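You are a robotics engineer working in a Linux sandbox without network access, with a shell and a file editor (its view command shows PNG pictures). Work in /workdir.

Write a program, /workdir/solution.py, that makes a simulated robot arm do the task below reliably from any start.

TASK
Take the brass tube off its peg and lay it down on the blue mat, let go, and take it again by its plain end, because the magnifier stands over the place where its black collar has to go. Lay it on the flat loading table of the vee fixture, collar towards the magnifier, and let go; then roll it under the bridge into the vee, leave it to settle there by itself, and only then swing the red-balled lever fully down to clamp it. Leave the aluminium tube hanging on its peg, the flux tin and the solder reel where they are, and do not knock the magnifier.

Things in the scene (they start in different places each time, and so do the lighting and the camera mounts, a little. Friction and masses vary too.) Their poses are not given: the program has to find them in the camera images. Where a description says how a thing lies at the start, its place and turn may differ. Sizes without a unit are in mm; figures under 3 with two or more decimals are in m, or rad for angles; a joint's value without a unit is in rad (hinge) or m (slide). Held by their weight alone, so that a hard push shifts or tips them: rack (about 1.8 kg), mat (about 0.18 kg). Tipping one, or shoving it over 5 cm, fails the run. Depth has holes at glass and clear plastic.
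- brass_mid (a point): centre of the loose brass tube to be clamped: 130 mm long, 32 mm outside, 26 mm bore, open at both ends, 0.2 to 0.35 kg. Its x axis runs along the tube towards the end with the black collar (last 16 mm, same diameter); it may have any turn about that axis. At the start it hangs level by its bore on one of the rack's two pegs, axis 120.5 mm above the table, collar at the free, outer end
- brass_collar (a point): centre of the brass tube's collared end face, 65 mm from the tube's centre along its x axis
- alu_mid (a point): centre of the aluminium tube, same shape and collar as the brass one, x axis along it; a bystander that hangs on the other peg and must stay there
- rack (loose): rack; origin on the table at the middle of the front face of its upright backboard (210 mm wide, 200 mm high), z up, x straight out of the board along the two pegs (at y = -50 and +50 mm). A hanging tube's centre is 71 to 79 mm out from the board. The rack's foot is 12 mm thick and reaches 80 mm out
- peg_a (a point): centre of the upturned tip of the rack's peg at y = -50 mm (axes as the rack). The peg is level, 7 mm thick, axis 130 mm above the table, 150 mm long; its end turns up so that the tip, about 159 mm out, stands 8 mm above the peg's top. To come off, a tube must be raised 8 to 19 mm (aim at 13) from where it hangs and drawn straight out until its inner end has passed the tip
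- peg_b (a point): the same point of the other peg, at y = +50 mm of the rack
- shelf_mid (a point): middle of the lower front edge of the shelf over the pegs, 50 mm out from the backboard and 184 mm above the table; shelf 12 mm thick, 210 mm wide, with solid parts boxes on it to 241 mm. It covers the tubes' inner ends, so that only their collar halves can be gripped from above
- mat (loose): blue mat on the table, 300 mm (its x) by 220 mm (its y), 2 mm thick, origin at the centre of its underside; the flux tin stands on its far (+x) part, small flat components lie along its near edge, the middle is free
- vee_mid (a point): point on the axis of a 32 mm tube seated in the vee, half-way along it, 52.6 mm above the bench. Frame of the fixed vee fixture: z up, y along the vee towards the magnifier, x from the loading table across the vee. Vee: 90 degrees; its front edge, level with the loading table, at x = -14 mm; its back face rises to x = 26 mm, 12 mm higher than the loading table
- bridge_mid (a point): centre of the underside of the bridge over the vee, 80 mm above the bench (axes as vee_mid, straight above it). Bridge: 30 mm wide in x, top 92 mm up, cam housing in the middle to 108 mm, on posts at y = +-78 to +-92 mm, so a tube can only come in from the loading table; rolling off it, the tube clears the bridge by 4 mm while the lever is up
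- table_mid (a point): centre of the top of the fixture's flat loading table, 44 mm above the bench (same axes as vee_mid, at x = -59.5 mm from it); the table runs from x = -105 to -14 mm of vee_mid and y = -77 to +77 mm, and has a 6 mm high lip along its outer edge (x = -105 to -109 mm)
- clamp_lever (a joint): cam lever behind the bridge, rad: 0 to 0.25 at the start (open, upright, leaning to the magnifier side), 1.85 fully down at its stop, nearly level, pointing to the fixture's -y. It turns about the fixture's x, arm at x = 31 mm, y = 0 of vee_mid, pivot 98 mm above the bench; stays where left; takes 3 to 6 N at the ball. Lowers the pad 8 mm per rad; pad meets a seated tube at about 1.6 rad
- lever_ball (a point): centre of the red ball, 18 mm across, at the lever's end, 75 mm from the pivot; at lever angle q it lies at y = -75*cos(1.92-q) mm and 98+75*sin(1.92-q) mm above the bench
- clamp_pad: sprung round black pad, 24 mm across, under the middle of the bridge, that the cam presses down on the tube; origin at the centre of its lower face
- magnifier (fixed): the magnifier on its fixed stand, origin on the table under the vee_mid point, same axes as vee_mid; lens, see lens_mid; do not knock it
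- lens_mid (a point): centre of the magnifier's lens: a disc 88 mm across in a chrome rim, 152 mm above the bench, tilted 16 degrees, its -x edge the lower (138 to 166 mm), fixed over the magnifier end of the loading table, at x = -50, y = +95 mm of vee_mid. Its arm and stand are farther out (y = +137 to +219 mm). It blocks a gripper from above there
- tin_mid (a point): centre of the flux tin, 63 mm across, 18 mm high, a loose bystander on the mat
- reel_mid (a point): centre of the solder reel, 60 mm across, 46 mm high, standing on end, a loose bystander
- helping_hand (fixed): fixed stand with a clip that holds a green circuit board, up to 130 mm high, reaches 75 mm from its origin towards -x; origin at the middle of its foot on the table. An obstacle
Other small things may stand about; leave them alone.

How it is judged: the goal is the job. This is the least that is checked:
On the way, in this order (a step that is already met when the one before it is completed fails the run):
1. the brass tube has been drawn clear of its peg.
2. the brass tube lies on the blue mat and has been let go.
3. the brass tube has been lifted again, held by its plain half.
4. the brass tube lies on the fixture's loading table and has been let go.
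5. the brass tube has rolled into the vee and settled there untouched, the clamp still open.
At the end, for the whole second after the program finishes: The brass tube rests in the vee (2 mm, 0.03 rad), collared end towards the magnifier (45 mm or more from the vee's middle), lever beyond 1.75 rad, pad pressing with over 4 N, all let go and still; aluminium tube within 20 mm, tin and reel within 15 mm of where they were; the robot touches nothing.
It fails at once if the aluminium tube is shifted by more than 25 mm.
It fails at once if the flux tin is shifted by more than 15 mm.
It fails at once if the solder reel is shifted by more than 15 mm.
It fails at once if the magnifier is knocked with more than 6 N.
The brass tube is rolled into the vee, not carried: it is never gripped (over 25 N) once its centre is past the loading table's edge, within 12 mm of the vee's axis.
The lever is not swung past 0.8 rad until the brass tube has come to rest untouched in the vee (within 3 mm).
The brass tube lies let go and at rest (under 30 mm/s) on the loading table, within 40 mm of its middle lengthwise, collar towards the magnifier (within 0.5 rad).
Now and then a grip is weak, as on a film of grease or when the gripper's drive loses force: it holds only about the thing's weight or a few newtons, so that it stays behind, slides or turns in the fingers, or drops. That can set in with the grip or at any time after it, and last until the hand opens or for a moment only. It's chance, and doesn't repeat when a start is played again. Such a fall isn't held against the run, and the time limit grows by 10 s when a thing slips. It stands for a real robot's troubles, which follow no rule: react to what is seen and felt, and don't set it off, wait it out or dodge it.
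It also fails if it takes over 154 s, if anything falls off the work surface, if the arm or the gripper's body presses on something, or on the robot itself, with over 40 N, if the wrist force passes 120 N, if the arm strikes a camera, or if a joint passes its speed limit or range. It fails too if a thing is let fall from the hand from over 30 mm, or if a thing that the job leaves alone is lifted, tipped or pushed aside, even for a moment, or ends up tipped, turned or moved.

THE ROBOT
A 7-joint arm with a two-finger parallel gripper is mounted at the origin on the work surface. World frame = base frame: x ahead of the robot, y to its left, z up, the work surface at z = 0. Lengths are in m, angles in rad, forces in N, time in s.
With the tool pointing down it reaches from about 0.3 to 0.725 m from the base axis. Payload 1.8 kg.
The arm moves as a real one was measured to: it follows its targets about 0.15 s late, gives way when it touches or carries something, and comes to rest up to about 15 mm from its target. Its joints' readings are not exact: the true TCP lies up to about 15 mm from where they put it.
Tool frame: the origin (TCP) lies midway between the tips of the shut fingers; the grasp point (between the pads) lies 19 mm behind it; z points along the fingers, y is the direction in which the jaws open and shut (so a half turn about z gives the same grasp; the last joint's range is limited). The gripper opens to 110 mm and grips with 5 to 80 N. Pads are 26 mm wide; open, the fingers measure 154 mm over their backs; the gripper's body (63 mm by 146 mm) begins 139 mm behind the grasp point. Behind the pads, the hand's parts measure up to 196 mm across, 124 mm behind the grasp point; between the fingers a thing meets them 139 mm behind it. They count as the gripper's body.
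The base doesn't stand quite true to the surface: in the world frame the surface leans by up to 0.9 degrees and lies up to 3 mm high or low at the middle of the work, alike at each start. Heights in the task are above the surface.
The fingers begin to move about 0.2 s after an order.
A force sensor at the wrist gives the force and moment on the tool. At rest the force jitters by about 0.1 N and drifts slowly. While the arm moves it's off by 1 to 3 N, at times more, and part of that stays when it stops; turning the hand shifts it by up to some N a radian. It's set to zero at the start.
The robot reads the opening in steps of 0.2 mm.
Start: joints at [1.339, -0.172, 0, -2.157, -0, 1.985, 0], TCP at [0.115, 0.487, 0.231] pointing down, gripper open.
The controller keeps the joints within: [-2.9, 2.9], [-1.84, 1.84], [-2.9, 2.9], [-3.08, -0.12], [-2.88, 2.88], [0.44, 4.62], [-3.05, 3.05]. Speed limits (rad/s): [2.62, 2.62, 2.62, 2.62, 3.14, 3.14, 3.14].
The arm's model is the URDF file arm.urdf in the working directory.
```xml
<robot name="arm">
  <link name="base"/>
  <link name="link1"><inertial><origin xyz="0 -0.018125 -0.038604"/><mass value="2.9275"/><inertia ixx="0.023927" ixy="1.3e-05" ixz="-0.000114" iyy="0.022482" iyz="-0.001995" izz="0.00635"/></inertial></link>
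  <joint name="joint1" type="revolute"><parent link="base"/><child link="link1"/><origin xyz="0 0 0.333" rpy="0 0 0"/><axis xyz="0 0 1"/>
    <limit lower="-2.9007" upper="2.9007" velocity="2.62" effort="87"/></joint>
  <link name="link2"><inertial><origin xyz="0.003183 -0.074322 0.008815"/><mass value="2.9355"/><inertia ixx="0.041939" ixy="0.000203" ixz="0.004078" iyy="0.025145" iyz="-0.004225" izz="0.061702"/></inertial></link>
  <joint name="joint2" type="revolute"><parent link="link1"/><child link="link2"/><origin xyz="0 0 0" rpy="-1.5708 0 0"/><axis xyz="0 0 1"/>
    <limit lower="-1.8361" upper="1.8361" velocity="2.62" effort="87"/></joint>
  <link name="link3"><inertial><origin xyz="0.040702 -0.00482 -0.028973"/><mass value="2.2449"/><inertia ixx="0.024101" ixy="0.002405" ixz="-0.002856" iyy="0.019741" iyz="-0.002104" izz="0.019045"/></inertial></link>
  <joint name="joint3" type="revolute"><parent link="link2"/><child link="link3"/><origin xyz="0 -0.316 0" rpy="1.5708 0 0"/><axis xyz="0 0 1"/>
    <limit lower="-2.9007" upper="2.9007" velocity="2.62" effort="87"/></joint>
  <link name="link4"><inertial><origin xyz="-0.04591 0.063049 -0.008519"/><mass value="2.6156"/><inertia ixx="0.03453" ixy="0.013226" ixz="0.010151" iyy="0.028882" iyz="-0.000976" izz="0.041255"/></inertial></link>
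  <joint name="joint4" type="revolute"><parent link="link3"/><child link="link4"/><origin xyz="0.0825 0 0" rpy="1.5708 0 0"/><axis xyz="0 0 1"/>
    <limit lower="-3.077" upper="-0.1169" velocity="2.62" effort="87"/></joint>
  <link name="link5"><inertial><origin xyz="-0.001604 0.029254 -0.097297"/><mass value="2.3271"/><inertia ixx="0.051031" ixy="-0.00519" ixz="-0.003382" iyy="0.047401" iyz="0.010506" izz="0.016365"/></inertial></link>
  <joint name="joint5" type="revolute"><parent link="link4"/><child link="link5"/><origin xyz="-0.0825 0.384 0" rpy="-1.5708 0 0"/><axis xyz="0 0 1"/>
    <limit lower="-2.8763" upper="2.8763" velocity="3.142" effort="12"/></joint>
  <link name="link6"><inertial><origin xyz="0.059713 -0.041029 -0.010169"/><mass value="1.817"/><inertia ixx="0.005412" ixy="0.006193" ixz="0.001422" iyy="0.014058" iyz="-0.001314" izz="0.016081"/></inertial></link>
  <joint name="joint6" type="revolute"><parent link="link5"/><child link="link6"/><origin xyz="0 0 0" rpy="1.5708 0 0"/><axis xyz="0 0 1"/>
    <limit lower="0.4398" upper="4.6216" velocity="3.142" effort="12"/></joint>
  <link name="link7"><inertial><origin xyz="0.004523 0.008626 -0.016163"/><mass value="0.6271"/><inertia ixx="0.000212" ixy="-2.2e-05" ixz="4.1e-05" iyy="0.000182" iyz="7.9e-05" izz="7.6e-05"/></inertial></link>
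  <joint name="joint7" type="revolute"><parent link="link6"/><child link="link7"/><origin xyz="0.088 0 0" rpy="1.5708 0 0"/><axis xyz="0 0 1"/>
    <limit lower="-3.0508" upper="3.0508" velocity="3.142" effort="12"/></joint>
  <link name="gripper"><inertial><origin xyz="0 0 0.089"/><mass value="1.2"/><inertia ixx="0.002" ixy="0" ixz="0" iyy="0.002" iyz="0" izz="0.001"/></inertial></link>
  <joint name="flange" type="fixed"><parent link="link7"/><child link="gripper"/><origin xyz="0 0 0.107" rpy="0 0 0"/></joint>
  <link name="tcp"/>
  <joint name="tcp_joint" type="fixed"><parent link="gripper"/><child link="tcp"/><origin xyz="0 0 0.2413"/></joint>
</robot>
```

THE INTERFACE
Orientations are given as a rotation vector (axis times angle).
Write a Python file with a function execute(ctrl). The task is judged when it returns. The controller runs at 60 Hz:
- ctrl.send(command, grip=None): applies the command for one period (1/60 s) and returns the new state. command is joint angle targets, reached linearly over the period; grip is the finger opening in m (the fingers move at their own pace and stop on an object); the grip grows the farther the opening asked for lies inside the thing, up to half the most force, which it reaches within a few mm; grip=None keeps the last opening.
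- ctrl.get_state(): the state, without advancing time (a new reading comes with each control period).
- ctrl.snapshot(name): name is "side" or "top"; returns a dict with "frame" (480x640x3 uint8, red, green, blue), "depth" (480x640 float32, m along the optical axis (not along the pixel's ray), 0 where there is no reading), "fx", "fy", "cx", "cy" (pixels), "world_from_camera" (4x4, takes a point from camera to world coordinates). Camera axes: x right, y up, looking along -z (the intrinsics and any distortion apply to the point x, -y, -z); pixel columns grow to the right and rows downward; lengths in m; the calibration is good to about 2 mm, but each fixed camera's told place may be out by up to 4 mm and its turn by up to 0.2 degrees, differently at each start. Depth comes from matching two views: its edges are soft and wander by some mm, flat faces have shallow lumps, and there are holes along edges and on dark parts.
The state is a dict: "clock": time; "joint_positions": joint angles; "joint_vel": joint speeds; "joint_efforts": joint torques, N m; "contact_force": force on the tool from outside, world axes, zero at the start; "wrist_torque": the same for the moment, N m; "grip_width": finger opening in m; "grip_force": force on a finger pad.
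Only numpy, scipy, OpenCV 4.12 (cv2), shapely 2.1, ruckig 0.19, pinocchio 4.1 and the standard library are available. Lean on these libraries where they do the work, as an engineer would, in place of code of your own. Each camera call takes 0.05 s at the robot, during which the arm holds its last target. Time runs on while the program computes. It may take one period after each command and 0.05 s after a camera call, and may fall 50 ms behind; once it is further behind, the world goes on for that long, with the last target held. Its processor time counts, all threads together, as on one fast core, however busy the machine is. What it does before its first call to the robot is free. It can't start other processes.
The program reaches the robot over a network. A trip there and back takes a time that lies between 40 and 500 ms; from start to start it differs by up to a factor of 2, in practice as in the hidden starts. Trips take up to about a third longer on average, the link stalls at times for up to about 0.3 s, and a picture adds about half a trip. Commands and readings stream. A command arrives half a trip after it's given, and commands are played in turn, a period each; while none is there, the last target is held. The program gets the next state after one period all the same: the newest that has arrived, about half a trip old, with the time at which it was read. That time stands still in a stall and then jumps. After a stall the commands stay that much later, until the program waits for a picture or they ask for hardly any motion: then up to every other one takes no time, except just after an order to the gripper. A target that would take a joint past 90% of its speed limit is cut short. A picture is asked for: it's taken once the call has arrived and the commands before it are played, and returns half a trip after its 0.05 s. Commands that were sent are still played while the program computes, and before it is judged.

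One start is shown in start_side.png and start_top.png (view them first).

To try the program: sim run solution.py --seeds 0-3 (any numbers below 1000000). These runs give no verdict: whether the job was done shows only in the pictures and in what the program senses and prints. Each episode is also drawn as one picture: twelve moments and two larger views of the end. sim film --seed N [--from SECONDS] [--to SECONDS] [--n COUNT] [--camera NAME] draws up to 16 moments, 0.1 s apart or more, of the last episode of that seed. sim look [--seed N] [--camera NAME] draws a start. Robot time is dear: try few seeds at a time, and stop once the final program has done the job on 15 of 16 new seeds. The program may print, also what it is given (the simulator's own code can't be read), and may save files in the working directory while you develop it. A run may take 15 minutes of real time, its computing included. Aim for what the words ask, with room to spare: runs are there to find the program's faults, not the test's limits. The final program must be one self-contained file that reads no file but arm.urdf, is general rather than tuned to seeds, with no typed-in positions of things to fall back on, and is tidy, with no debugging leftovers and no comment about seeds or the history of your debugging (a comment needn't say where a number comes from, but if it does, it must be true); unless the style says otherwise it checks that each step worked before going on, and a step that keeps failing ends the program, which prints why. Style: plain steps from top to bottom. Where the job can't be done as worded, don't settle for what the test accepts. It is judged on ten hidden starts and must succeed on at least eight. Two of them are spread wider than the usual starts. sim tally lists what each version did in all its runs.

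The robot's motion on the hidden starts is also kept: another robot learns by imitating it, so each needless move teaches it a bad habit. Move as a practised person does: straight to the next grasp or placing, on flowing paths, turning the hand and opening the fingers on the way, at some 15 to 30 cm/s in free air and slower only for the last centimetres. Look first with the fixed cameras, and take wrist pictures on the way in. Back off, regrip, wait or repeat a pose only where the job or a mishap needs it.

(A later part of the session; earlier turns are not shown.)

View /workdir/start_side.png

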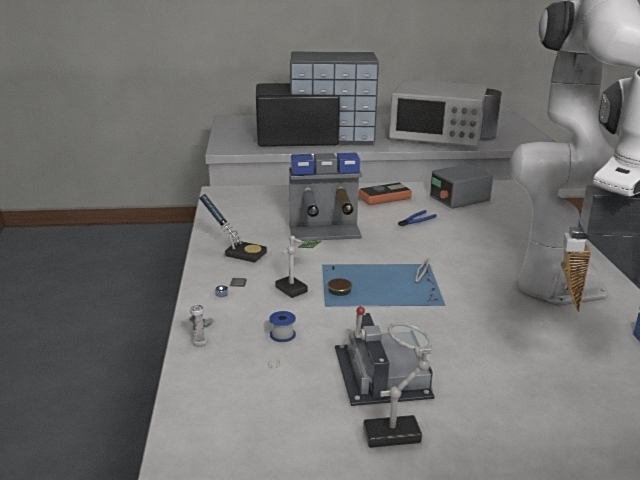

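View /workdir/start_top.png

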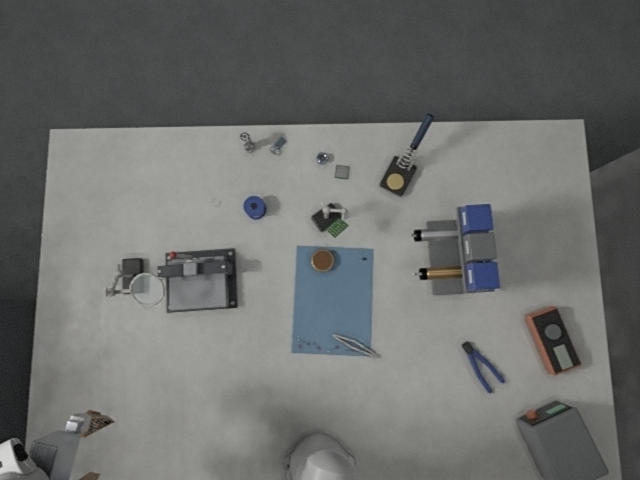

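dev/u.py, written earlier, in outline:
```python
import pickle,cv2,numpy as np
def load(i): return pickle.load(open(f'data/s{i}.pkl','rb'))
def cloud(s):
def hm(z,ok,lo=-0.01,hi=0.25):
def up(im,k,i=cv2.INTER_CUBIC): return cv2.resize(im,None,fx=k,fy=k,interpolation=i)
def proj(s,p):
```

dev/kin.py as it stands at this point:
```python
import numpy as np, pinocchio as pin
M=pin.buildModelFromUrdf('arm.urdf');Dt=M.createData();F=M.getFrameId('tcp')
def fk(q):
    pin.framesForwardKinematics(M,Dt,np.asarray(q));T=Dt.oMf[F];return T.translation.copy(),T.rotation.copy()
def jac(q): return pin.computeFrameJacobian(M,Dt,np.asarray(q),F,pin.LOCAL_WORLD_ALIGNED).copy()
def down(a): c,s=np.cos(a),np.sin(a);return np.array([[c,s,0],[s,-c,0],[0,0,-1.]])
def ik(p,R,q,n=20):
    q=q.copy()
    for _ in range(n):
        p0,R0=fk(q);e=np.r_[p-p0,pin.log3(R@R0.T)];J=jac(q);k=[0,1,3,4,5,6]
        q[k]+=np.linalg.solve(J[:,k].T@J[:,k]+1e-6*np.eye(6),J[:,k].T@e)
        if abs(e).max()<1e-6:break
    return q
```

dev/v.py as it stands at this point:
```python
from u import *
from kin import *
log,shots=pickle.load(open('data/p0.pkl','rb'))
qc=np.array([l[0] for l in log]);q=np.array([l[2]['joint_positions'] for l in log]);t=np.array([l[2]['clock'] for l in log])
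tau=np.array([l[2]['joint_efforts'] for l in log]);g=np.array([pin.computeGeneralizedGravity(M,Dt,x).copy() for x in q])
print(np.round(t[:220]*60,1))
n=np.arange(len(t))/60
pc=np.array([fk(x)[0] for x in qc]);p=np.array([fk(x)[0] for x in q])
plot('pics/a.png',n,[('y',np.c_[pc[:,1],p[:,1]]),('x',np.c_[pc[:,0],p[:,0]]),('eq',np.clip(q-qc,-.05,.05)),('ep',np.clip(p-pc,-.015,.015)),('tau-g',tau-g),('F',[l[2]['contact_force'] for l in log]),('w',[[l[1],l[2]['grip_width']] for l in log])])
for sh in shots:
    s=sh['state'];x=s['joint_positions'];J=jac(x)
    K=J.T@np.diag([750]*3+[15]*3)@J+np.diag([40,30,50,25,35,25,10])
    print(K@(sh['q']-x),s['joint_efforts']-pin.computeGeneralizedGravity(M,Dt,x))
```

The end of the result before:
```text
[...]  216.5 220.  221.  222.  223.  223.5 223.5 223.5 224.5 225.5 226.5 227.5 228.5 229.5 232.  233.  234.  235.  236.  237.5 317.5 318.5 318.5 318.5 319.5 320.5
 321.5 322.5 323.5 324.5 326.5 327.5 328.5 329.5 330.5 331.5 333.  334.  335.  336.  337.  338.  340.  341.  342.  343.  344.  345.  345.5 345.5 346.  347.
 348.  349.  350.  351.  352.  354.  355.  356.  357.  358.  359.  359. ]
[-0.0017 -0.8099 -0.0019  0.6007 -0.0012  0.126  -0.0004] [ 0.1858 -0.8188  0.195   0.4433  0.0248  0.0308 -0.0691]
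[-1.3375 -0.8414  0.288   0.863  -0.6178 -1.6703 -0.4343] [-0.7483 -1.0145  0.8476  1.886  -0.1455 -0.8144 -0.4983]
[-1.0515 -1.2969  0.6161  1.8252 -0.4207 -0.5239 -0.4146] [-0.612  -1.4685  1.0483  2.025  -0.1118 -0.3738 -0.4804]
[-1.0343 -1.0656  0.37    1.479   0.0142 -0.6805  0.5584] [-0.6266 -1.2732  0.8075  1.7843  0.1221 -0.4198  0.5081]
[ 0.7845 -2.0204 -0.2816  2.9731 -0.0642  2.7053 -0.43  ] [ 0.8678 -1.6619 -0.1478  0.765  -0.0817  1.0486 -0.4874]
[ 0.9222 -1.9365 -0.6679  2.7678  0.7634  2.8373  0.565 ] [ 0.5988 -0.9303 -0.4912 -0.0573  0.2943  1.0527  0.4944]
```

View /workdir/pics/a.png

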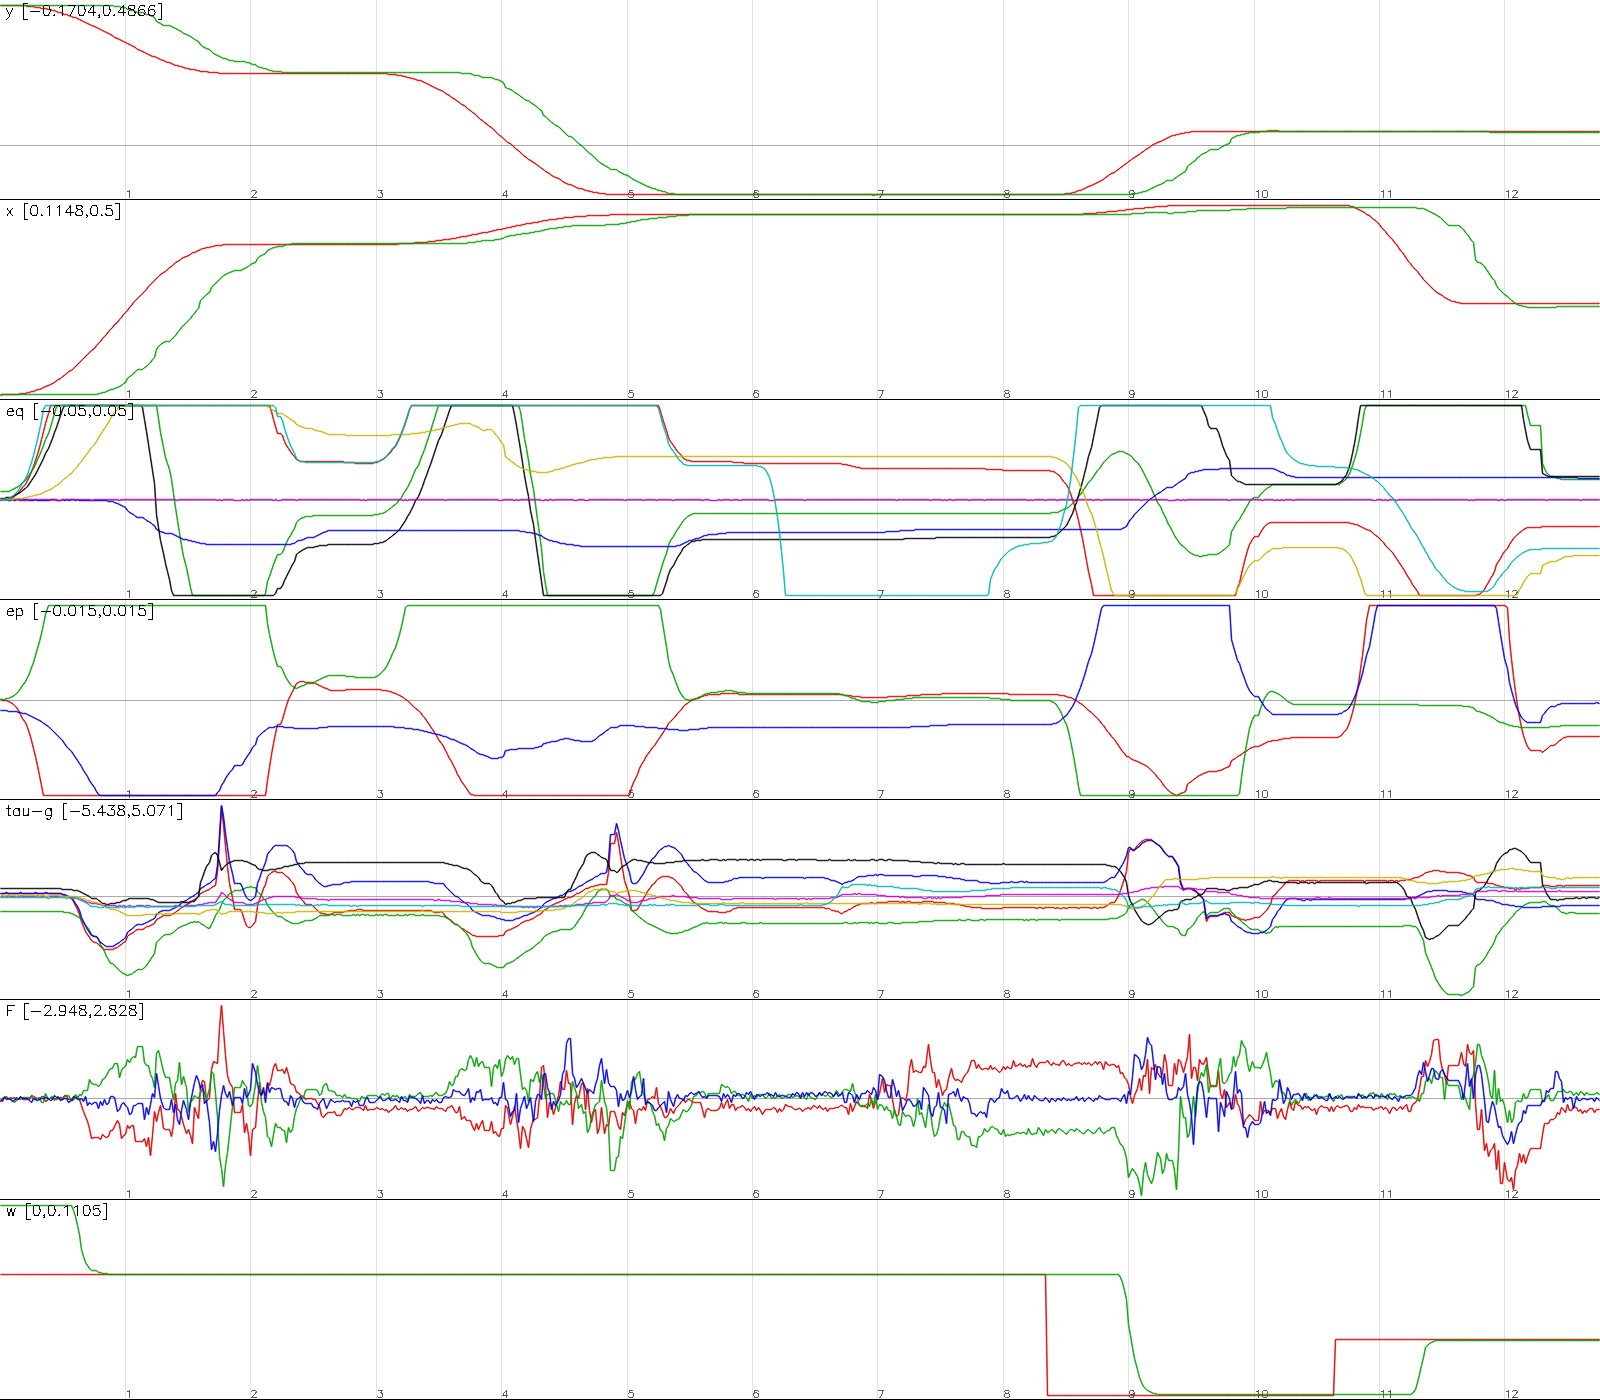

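```bash
cd /workdir; cat > dev/v.py <<'E'
from u import *
from kin import *
A=[];b=[]
for i in range(3):
  log,shots=pickle.load(open(f'data/p{i}.pkl','rb'))
  for sh in shots:
    s=sh['state'];x=s['joint_positions'];J=jac(x);e=sh['q']-x;v=J@e
    A.append(np.c_[J[:3].T@v[:3],J[3:].T@v[3:],np.diag(e),J[2]]);b.append(s['joint_efforts']-pin.computeGeneralizedGravity(M,Dt,x))
A=np.vstack(A);b=np.concatenate(b);c=np.linalg.lstsq(A,b,rcond=None)[0];print(c);print((b-A@c).reshape(-1,7)[:6])
for n in('side',):
  rows=[]
  for i in range(3):
   log,shots=pickle.load(open(f'data/p{i}.pkl','rb'));ims=[]
   for sh in [shots[k] for k in(1,2,4,5)]:
    p,R=fk(sh['state']['joint_positions']);s=sh[n]
    c=proj(s,p-R[:,2]*.05).astype(int);fr=s['frame']
    x,y=c[0]-48,c[1]-48
    im=up(fr[y:y+96,x:x+96,::-1],5).copy();w=sh['state']['grip_width']/2
    for a in(-1,1):
      for k in(-1,1):
        t=(proj(s,p+a*w*R[:,1]+k*.013*R[:,0])-[x,y]+.5)*5;cv2.circle(im,tuple(t.astype(int)),3,(0,255,0),-1)
    ims.append(im)
   rows.append(np.hstack(ims))
  cv2.imwrite(f'pics/{n}.png',np.vstack(rows))
E
python dev/v.py
```

View /workdir/pics/side.png

```text
[   58.8698     6.6632    41.4453    -4.5457    48.4235    54.1959 -3115.7239    22.6134    17.5527     1.8109]
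[[ 0.1859  0.1369  0.1954 -0.4265  0.0153 -0.1449 -0.0687]
 [ 0.0095 -0.1053  0.0252 -0.1715 -0.0754 -0.0472 -0.0477]
 [ 0.125  -0.4459  0.1375 -0.0169 -0.0664  0.0231 -0.0613]
 [ 0.1646 -0.2744  0.2064 -0.1708  0.073  -0.0053 -0.0321]
 [ 0.2668 -0.5242  0.3085  0.0042 -0.0495  0.0406 -0.0706]
 [ 0.1099 -0.1601  0.1843 -0.5587  0.124  -0.0707 -0.0911]]
```

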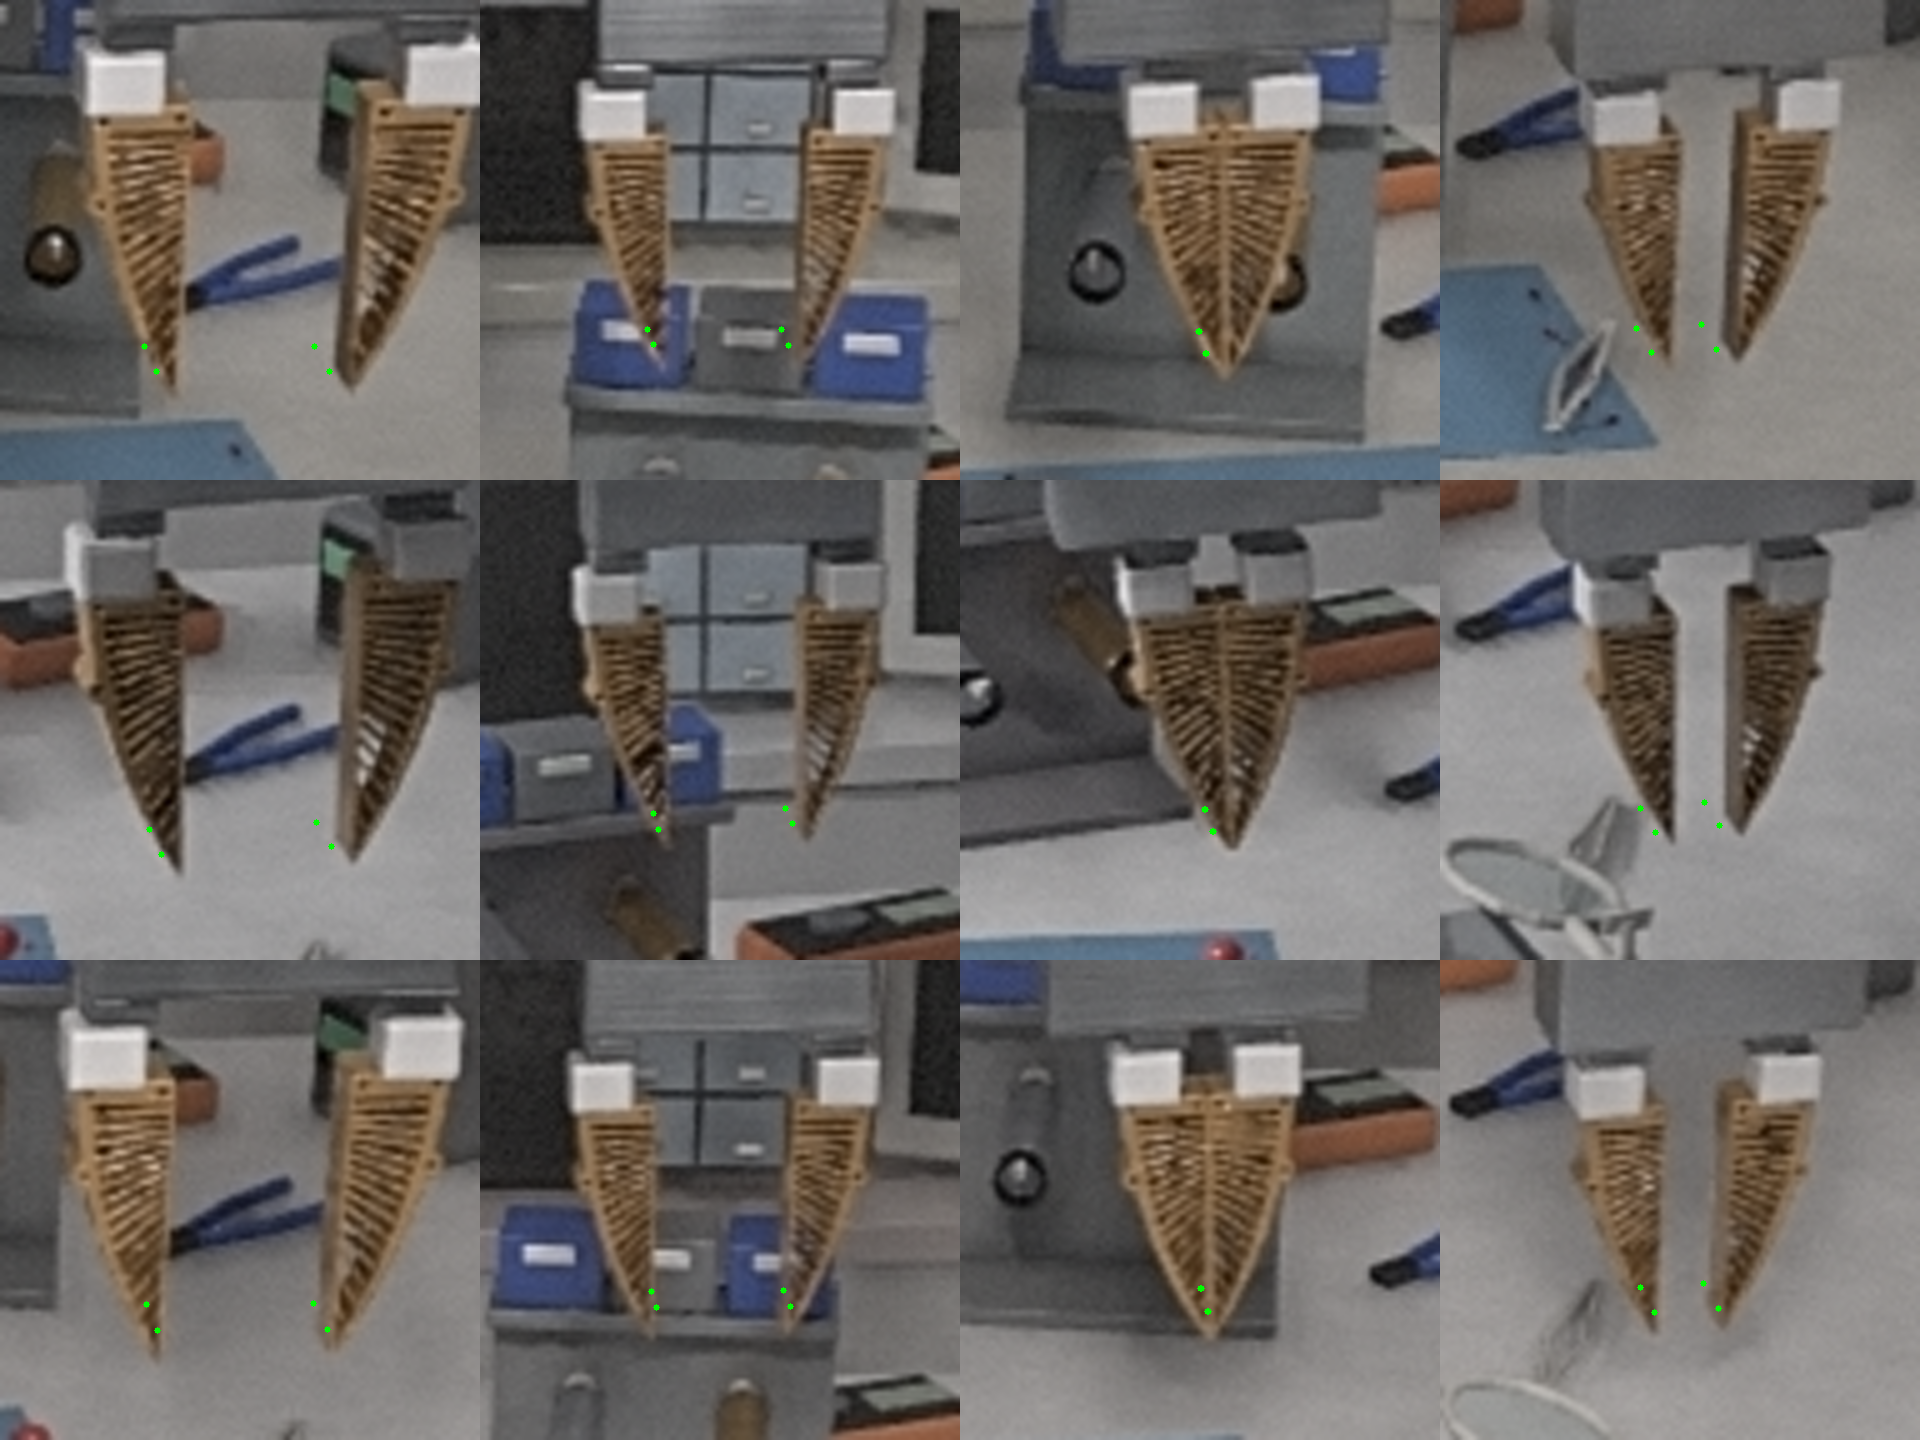

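```bash
cd /workdir; cat dev/kin.py > dev/ident.py; cat >> dev/ident.py <<'E'
import pickle,time
def execute(ctrl):
    log=[];shots=[];rest=[]
    st=ctrl.get_state();q=np.array([1.339,-0.172,0,-2.157,0,1.985,0]);rng=np.random.default_rng(0)
    def send(q,g=.06):
        s=ctrl.send(q,g);log.append((q.copy(),g,s));return s
    def shot():
        shots.append(dict(top=ctrl.snapshot('top'),side=ctrl.snapshot('side'),state=ctrl.get_state(),q=q.copy()))
    shot()
    p,R=fk(q);a=1.339
    for p1,a1 in [((.45,.3,.3),1.57),((.62,-.25,.32),1.4)]:
        p1=np.array(p1);n=int(60*max(np.linalg.norm(p1-p)/.2,abs(a1-a)/1.2,.8))
        for i in range(1,n+1):
            t=i/n;s=t**3*(10-15*t+6*t*t);q=ik(p+(p1-p)*s,down(a+(a1-a)*s),q,3);send(q)
        for i in range(50):st=send(q)
        p,a=p1,a1;shot();d0=np.zeros(7)
        for k in range(8):
            d=rng.uniform(-1,1,7)*[.015,.015,.015,.02,.03,.03,.03]
            for i in range(10):send(q+d0+(d-d0)*(i+1)/10)
            S=[send(q+d) for i in range(55)];d0=d;rest.append((q+d,S[-6:]))
        for i in range(480):
            t=i/60;send(q+d0*max(0,1-t)+np.array([.07,.06,-.07,.08,.12,.12,.15])*np.sin(2*np.pi*t/8*np.array([2,3,2,2,3,3,2]))*min(1,t,8-t))
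    name='data/i.pkl';pickle.dump((log,shots,rest),open(name,'wb'))
E
sim run dev/ident.py --seeds 3
cat > dev/v.py <<'E'
from u import *
from kin import *
log,shots,rest=pickle.load(open('data/i.pkl','rb'))
G=lambda x:pin.computeGeneralizedGravity(M,Dt,x).copy()
for back in (0,.1,.15,.2,.2413,.28):
  A=[];b=[]
  for qc,S in rest:
    x=np.mean([s['joint_positions'] for s in S],0);J=jac(x);e=qc-x;R=fk(x)[1]
    J[:3]+=np.cross(J[3:].T,-back*R[:,2]).T;v=J@e
    A.append(np.c_[J[:3].T@v[:3],J[3:].T@v[3:],np.diag(e),np.eye(7),J[2]]);b.append(np.mean([s['joint_efforts'] for s in S],0)-G(x))
  A=np.vstack(A);b=np.concatenate(b);c=np.linalg.lstsq(A,b,rcond=None)[0];print(back,c,(b-A@c).reshape(-1,7).std(0))
S={l[2]['clock']:l[2] for l in log};t=np.array(sorted(S));q=np.array([S[k]['joint_positions'] for k in t]);v=np.array([S[k]['joint_vel'] for k in t]);tau=np.array([S[k]['joint_efforts']-G(S[k]['joint_positions']) for k in t])
plot('pics/a.png',t,[(f'j{j+1}',np.c_[np.clip(tau[:,j],-2.5,2.5),np.clip(v[:,j]*10,-2.5,2.5)]) for j in range(7)],W=1900)
for j in range(7):
  for m0 in((t>13)&(t<22),t>t[-1]-7.5):
    m=m0&(abs(v[:,j])>.02)&(abs(v[:,j])<.35);A=np.c_[np.sign(v[m,j]),v[m,j],np.ones(m.sum())];c=np.linalg.lstsq(A,tau[m,j],rcond=None)[0];print(j+1,c,(tau[m,j]-A@c).std())
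E
python dev/v.py
```

View /workdir/pics/a.png

```text
seed 3: ran (46.88 s)
  peaks (forces smoothed over 0.04 s; joint_speed as a share of its limit): {'wrist_N': 2.11, 'joint_speed': 0.31}
seed 3 drawn, picture: /workdir/pics/film_12_3.png
1 run
0 [204.2224   2.5878 100.7369  89.4121  70.7317  16.2342  28.6595  22.5275  19.6104   0.3635   2.0178   0.1422  -1.8374   0.0495  -0.4635  -0.0664   5.7429] [0.5012 0.4652 0.4407 0.4058 0.0425 0.0729 0.0436]
0.1 [385.9784   4.6532  96.7807  72.9886  61.9645  16.3689  30.8636  21.5917  17.7429   0.4091   1.6149   0.2146  -1.5028   0.064   -0.3913  -0.0669   4.452 ] [0.4578 0.3562 0.4025 0.294  0.0404 0.0767 0.0381]
0.15 [540.2707   6.7842  85.5315  56.5965  56.0164  18.0011  32.6011  21.604   15.8158   0.4237   1.1373   0.2685  -1.1267   0.0712  -0.3106  -0.0674   3.1234] [0.3891 0.2683 0.3362 0.208  0.046  0.0831 0.0334]
0.2 [702.3886   9.678   61.6681  35.4726  51.9801  22.0196  34.6588  23.0923  13.1991   0.4018   0.5155   0.3136  -0.6591   0.0707  -0.2053  -0.0682   1.5194] [0.2596 0.1859 0.2068 0.1357 0.0453 0.0655 0.0293]
0.2413 [763.8989  11.6859  35.3044  21.7763  53.5728  26.8622  35.8678  25.7704  11.3834   0.3401   0.138    0.315   -0.402    0.0588  -0.1394  -0.0687   0.665 ] [0.1488 0.1589 0.1029 0.1177 0.0365 0.041  0.0286]
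0.28 [720.5588  12.2761  14.5589  18.4746  59.4975  30.9994  35.9727  28.6023  10.8498   0.2625   0.0953   0.2788  -0.4122   0.0403  -0.1289  -0.0688   0.731 ] [0.1748 0.1661 0.1643 0.1298 0.0448 0.0913 0.0288]
1 [ 1.0166 -1.5063  0.06  ] 0.1322877075016313
1 [ 0.8903 -0.9084  0.4254] 0.21112406369591447
2 [ 1.0734  0.2954 -1.8733] 0.8701951302169886
2 [ 0.9685  2.2147 -2.6993] 1.074314941237609
3 [0.6766 0.2893 0.1582] 0.17043951920140082
3 [ 0.8056 -0.4375  0.3395] 0.14573429015247993
4 [0.8545 1.2106 0.9257] 0.3321868826719435
4 [0.6897 2.5178 1.1229] 0.3984321859745595
5 [ 0.8255 -0.2599 -0.1004] 0.0325385354395358
5 [ 0.8198 -0.2779 -0.0582] 0.04681972702662196
6 [ 0.9557 -0.1753  0.0807] 0.06545483003425409
6 [ 0.9495 -0.1583  0.2166] 0.06312957122103564
7 [ 0.4996 -0.0717 -0.001 ] 0.016776681715726063
7 [ 0.497  -0.0563 -0.0028] 0.018290205286484663
```

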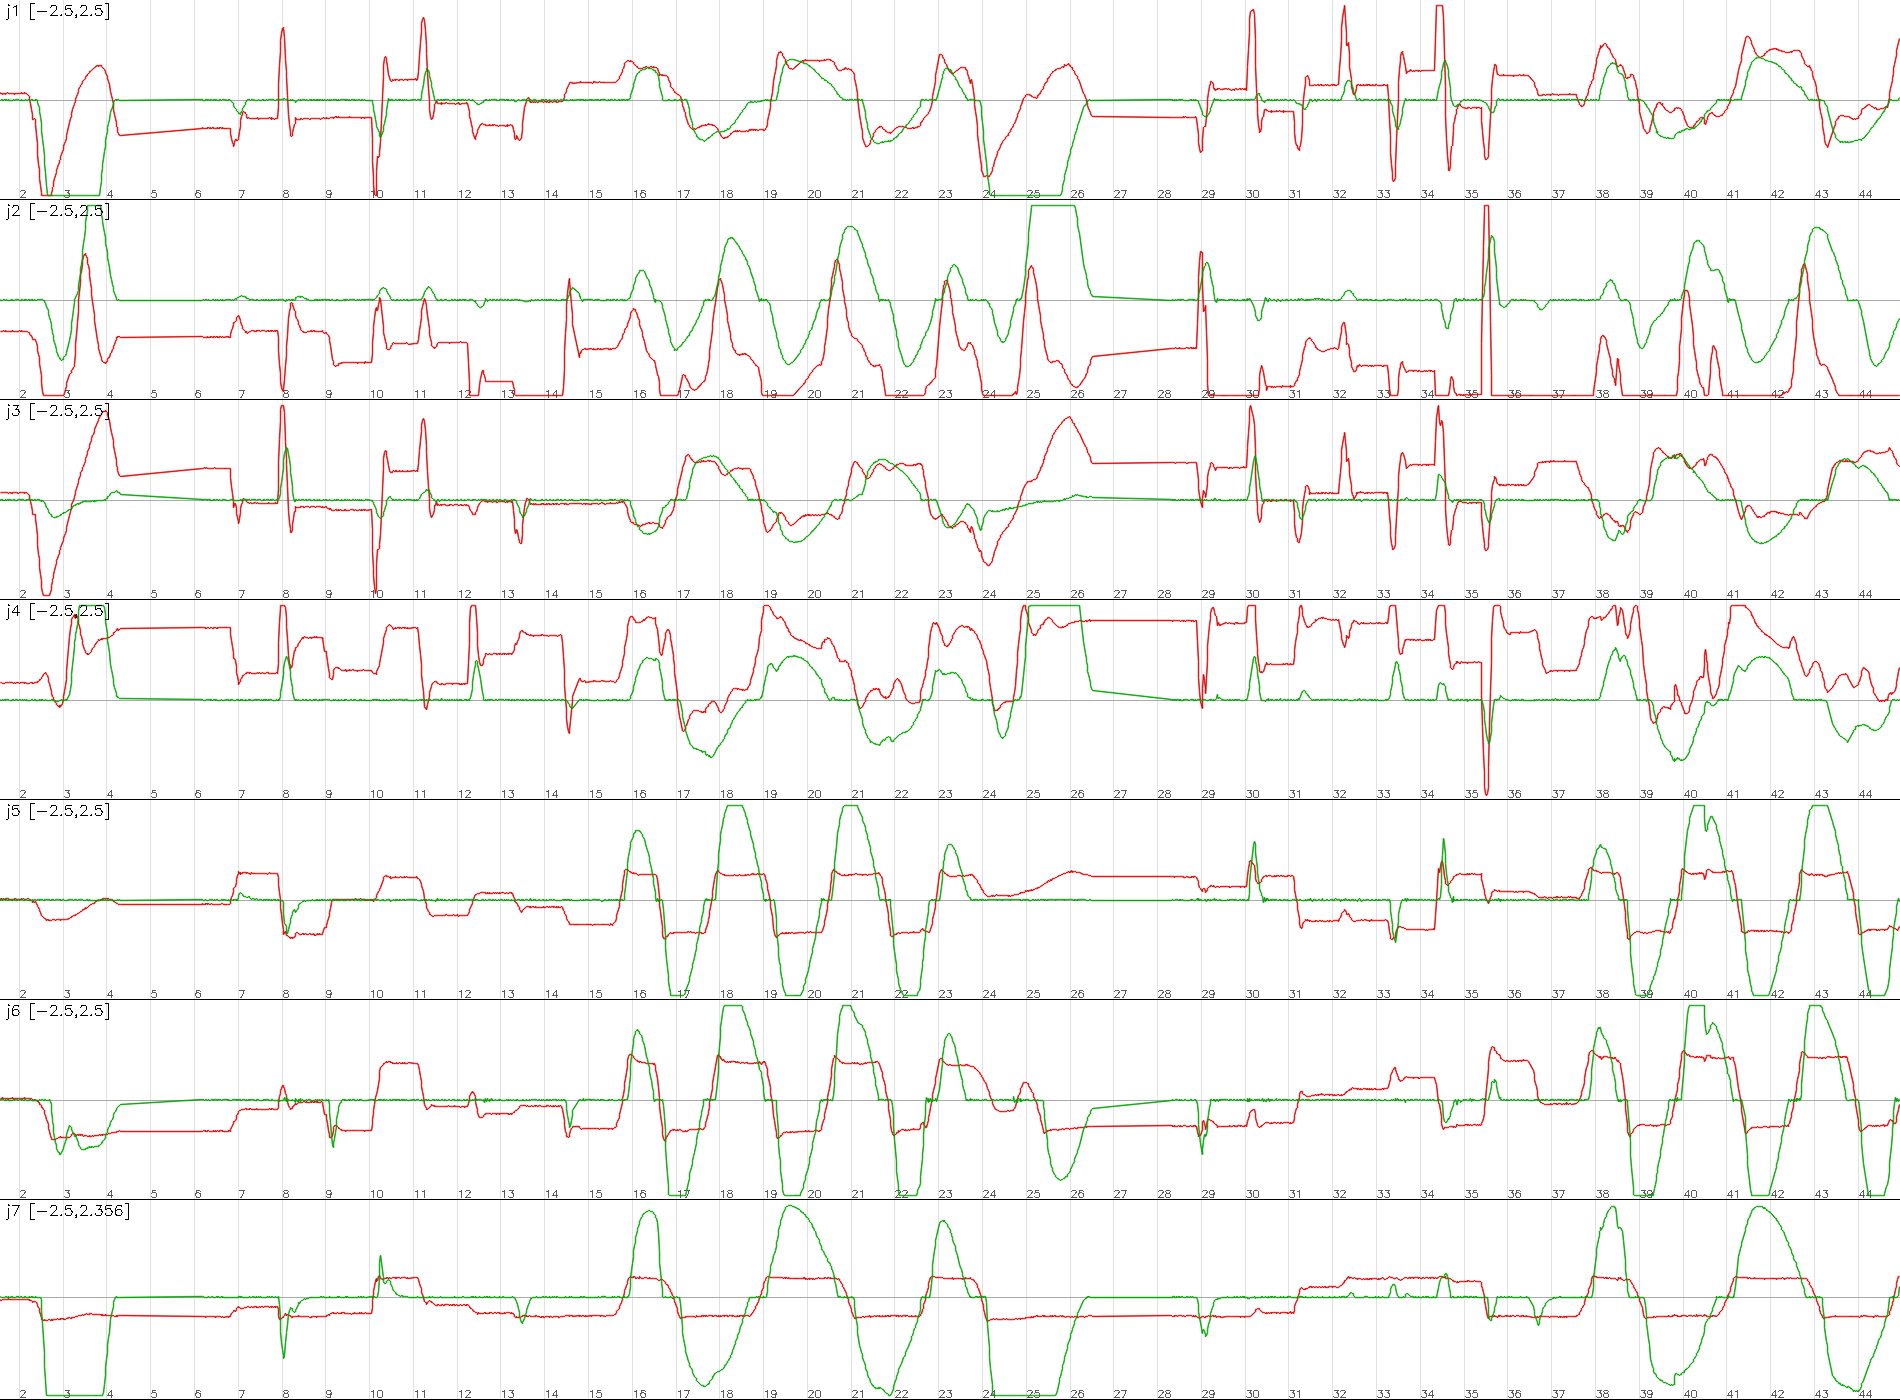

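```bash
cd /workdir; cat > dev/per.py <<'E'
import cv2, numpy as np
from scipy.optimize import least_squares
from scipy.spatial.transform import Rotation
UP=np.array([0,0,1.])
def frame(x,y,yaw):
    T=np.eye(4);c,s=np.cos(yaw),np.sin(yaw);T[:2]=[[c,-s,0,x],[s,c,0,y]];return T
def apply(T,p): return np.asarray(p)@T[:3,:3].T+T[:3,3]
def local(T,p): return (np.asarray(p)-T[:3,3])@T[:3,:3]
class View:
    def __init__(s,shot,fix=np.eye(4)):
        s.T=fix@shot['world_from_camera'];s.f=np.array([shot['fx'],-shot['fy']]);s.c=np.array([shot['cx'],shot['cy']])
        s.rgb=shot['frame'].astype(np.float32);s.depth=shot['depth']
        v,u=np.mgrid[:480,:640];s.P=s.T[:3,3]+s.ray(np.dstack([u,v]))*s.depth[...,None]
        s.P[s.depth==0]=np.nan
        r,g,b=cv2.split(s.rgb);tot=r+g+b+30
        s.grey=np.log(tot);s.warm=(r-b)/tot;s.red=(r-g)/tot
    def ray(s,uv):
        xy=(uv-s.c)/s.f;return np.concatenate([xy,-np.ones_like(xy[...,:1])],-1)@s.T[:3,:3].T
    def pixel(s,p):
        c=local(s.T,p);return s.c+s.f*c[...,:2]/-c[...,2:]
    def at_height(s,uv,z):
        d=s.ray(np.asarray(uv,float));return s.T[:3,3]+d*(z-s.T[2,3])/d[...,2:]
def sample(img,uv):
    uv=np.asarray(uv,np.float32);m=uv.reshape(-1,uv.shape[-2],2)
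    o=cv2.remap(img,m,None,cv2.INTER_LINEAR,borderMode=cv2.BORDER_REPLICATE);return o.reshape(uv.shape[:-1]+img.shape[2:])
def level(view):
    Q=view.P[::3,::3].reshape(-1,3);Q=Q[(abs(Q[:,2])<.02)&(abs(Q[:,0]-.52)<.33)&(abs(Q[:,1])<.55)]
    for _ in range(5):
        A=np.c_[Q[:,0]-.5,Q[:,1],np.ones(len(Q))];c=np.linalg.lstsq(A,Q[:,2],rcond=None)[0];r=Q[:,2]-A@c;Q=Q[abs(r)<2.5*r.std()]
    return c
def flat(c):
    T=np.eye(4);T[:3,:3]=Rotation.from_rotvec([-c[1],c[0],0]).as_matrix();T[:3,3]=[.5,0,0]-T[:3,:3]@[.5,0,c[2]];return T
def line(a,b,step=.005):
    a,b=np.array(a,float),np.array(b,float);n=max(2,int(np.linalg.norm(b-a)/step));p=a+(b-a)*((np.arange(n)+.5)/n)[:,None]
    return np.stack([p,p+(b-a)/n/2],1)
def outline(pts,closed=True):
    pts=list(pts);return np.vstack([line(a,b) for a,b in zip(pts,pts[1:]+pts[:closed])])
def rect(x0,x1,y0,y1,z): return outline([(x0,y0,z),(x1,y0,z),(x1,y1,z),(x0,y1,z)])
def edge_hits(view,img,E,reach):
    uv=view.pixel(E);t=uv[:,1]-uv[:,0];t/=np.linalg.norm(t,axis=1)[:,None];n=np.c_[t[:,1],-t[:,0]]
    s=np.arange(-reach-1,reach+1.01,.25);pr=sample(img,uv[:,:1]+s[None,:,None]*n[:,None]);g=pr[:,8:]-pr[:,:-8];k=g.argmax(1)
    return uv[:,0]+s[4:-4][k,None]*n,n,g.max(1)*((k>0)&(k<g.shape[1]-1))
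def fit_edges(view,img,model,x,reaches=(4,2,2),sat=.1):
    for r in reaches:
        hit,n,w=edge_hits(view,img,model(x),r);w=np.clip(w/sat,0,1)
        res=least_squares(lambda x:w*((view.pixel(model(x)[:,0])-hit)*n).sum(1),x,loss='cauchy',f_scale=.5,x_scale='jac',max_nfev=8);x=res.x
    return x,np.mean((abs(res.fun)<.8)&(w>.5))
def blobs(mask,amin):
    n,lab,st,cen=cv2.connectedComponentsWithStats(mask.astype(np.uint8))
    return [np.argwhere(lab==k)[:,::-1] for k in np.argsort(-st[:,4]) if k and st[k,4]>=amin]
E
cat > dev/v.py <<'E'
from u import *
from per import *
ims=[];acc=[];accz=[]
for i in range(8):
    d=load(i);s=d['top'][0];v=View(s,flat(level(View(s))))
    z=v.P[...,2];zmax=cv2.dilate(np.nan_to_num(z).astype(np.float32),np.ones((5,5)))
    B=blobs((v.red>.15)&(v.rgb[...,1]-v.rgb[...,2]<.25*(v.rgb[...,0]-v.rgb[...,1]))&(zmax>.09),6)
    ball=v.at_height(B[0].mean(0),.171)
    G=np.mgrid[-.1:.0151:.005,-.09:.091:.005].reshape(2,-1).T;h=np.where(G[:,0]>-.016,.092,np.where(abs(G[:,1])<.077,.044,0));G=np.c_[G,h][h>0]
    best=[]
    for yaw in np.arange(-np.pi,np.pi,.04):
      for y in(.008,.014,.02,.026):
        T=frame(0,0,yaw);o=ball-apply(T,[.031,y,0]);T[:2,3]=o[:2]
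        e=sample(np.nan_to_num(z).astype(np.float32),v.pixel(apply(T,G)))-G[:,2];best.append((np.minimum(abs(e),.02).mean(),o[0],o[1],yaw))
    x=np.array(min(best)[1:]);E=np.vstack([rect(-.015,.015,-.092,.092,.092)])
    x2,q=fit_edges(v,-v.grey,lambda x:apply(frame(*x),E),x)
    print(i,[len(b) for b in B],x,x2,q,local(frame(*x2),ball))
    T=frame(*x2);row=[]
    for zz in(.008,.044,.092):
        g=np.mgrid[.08:-.14:-.0004,.14:-.14:-.0004].transpose(1,2,0);g=np.dstack([g,np.full(g.shape[:2],zz)]);row.append(sample(v.rgb,v.pixel(apply(T,g)))[...,::-1])
    acc.append(np.hstack(row))
    G2=np.mgrid[-.09:-.03:.003,-.06:.04:.003].reshape(2,-1).T;print('  table h',np.nanmedian(sample(z.astype(np.float32),v.pixel(apply(T,np.c_[G2,np.full(len(G2),.044)])))),np.nanmedian(z[z>.23][z[z>.23]<.25]))
im=np.vstack([np.mean(acc,0),acc[1],acc[7]]).astype(np.uint8).copy()
for k in range(3):
  for j in range(0,700,50):cv2.line(im,(k*700+j,0),(k*700+j,550),(0,255,0) if j==350 else(0,150,150))
for j in range(0,550,50):cv2.line(im,(0,j),(2100,j),(0,255,0) if j==200 else(0,150,150))
cv2.imwrite('pics/a.png',im)
E
python dev/v.py
```

View /workdir/pics/a.png

```text
0 [14] [0.4605 0.3386 0.0584] [0.4604 0.3358 0.0432] 0.6428571428571429 [0.0311 0.0112 0.171 ]
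  table h 0.04334555 0.2397766448199199
1 [12] [0.4727 0.1242 0.2584] [0.4742 0.1152 0.2049] 0.44047619047619047 [0.0306 0.0248 0.171 ]
  table h 0.04210981 0.2410882866879318
2 [6] [ 0.4533  0.1473 -0.1416] [ 0.4549  0.1507 -0.0833] 0.5119047619047619 [0.0308 0.0146 0.171 ]
  table h 0.043865815 0.23991455167012865
3 [13] [0.4935 0.2631 0.1384] [0.4971 0.2647 0.2215] 0.2976190476190476 [0.0282 0.0105 0.171 ]
  table h 0.043411065 0.23963298991599902
4 [11] [0.4649 0.3428 0.0184] [0.4687 0.3443 0.0647] 0.42857142857142855 [0.0277 0.0113 0.171 ]
  table h 0.043322615 0.23999720959675397
5 [10] [0.5292 0.2627 0.0584] [0.5334 0.2629 0.1194] 0.44047619047619047 [0.0279 0.0185 0.171 ]
  table h 0.043534756 0.2393605093257567
Traceback (most recent call last):
  File "/workdir/dev/v.py", line 8, in <module>
    ball=v.at_height(B[0].mean(0),.171)
                     ~^^^
IndexError: list index out of range
```

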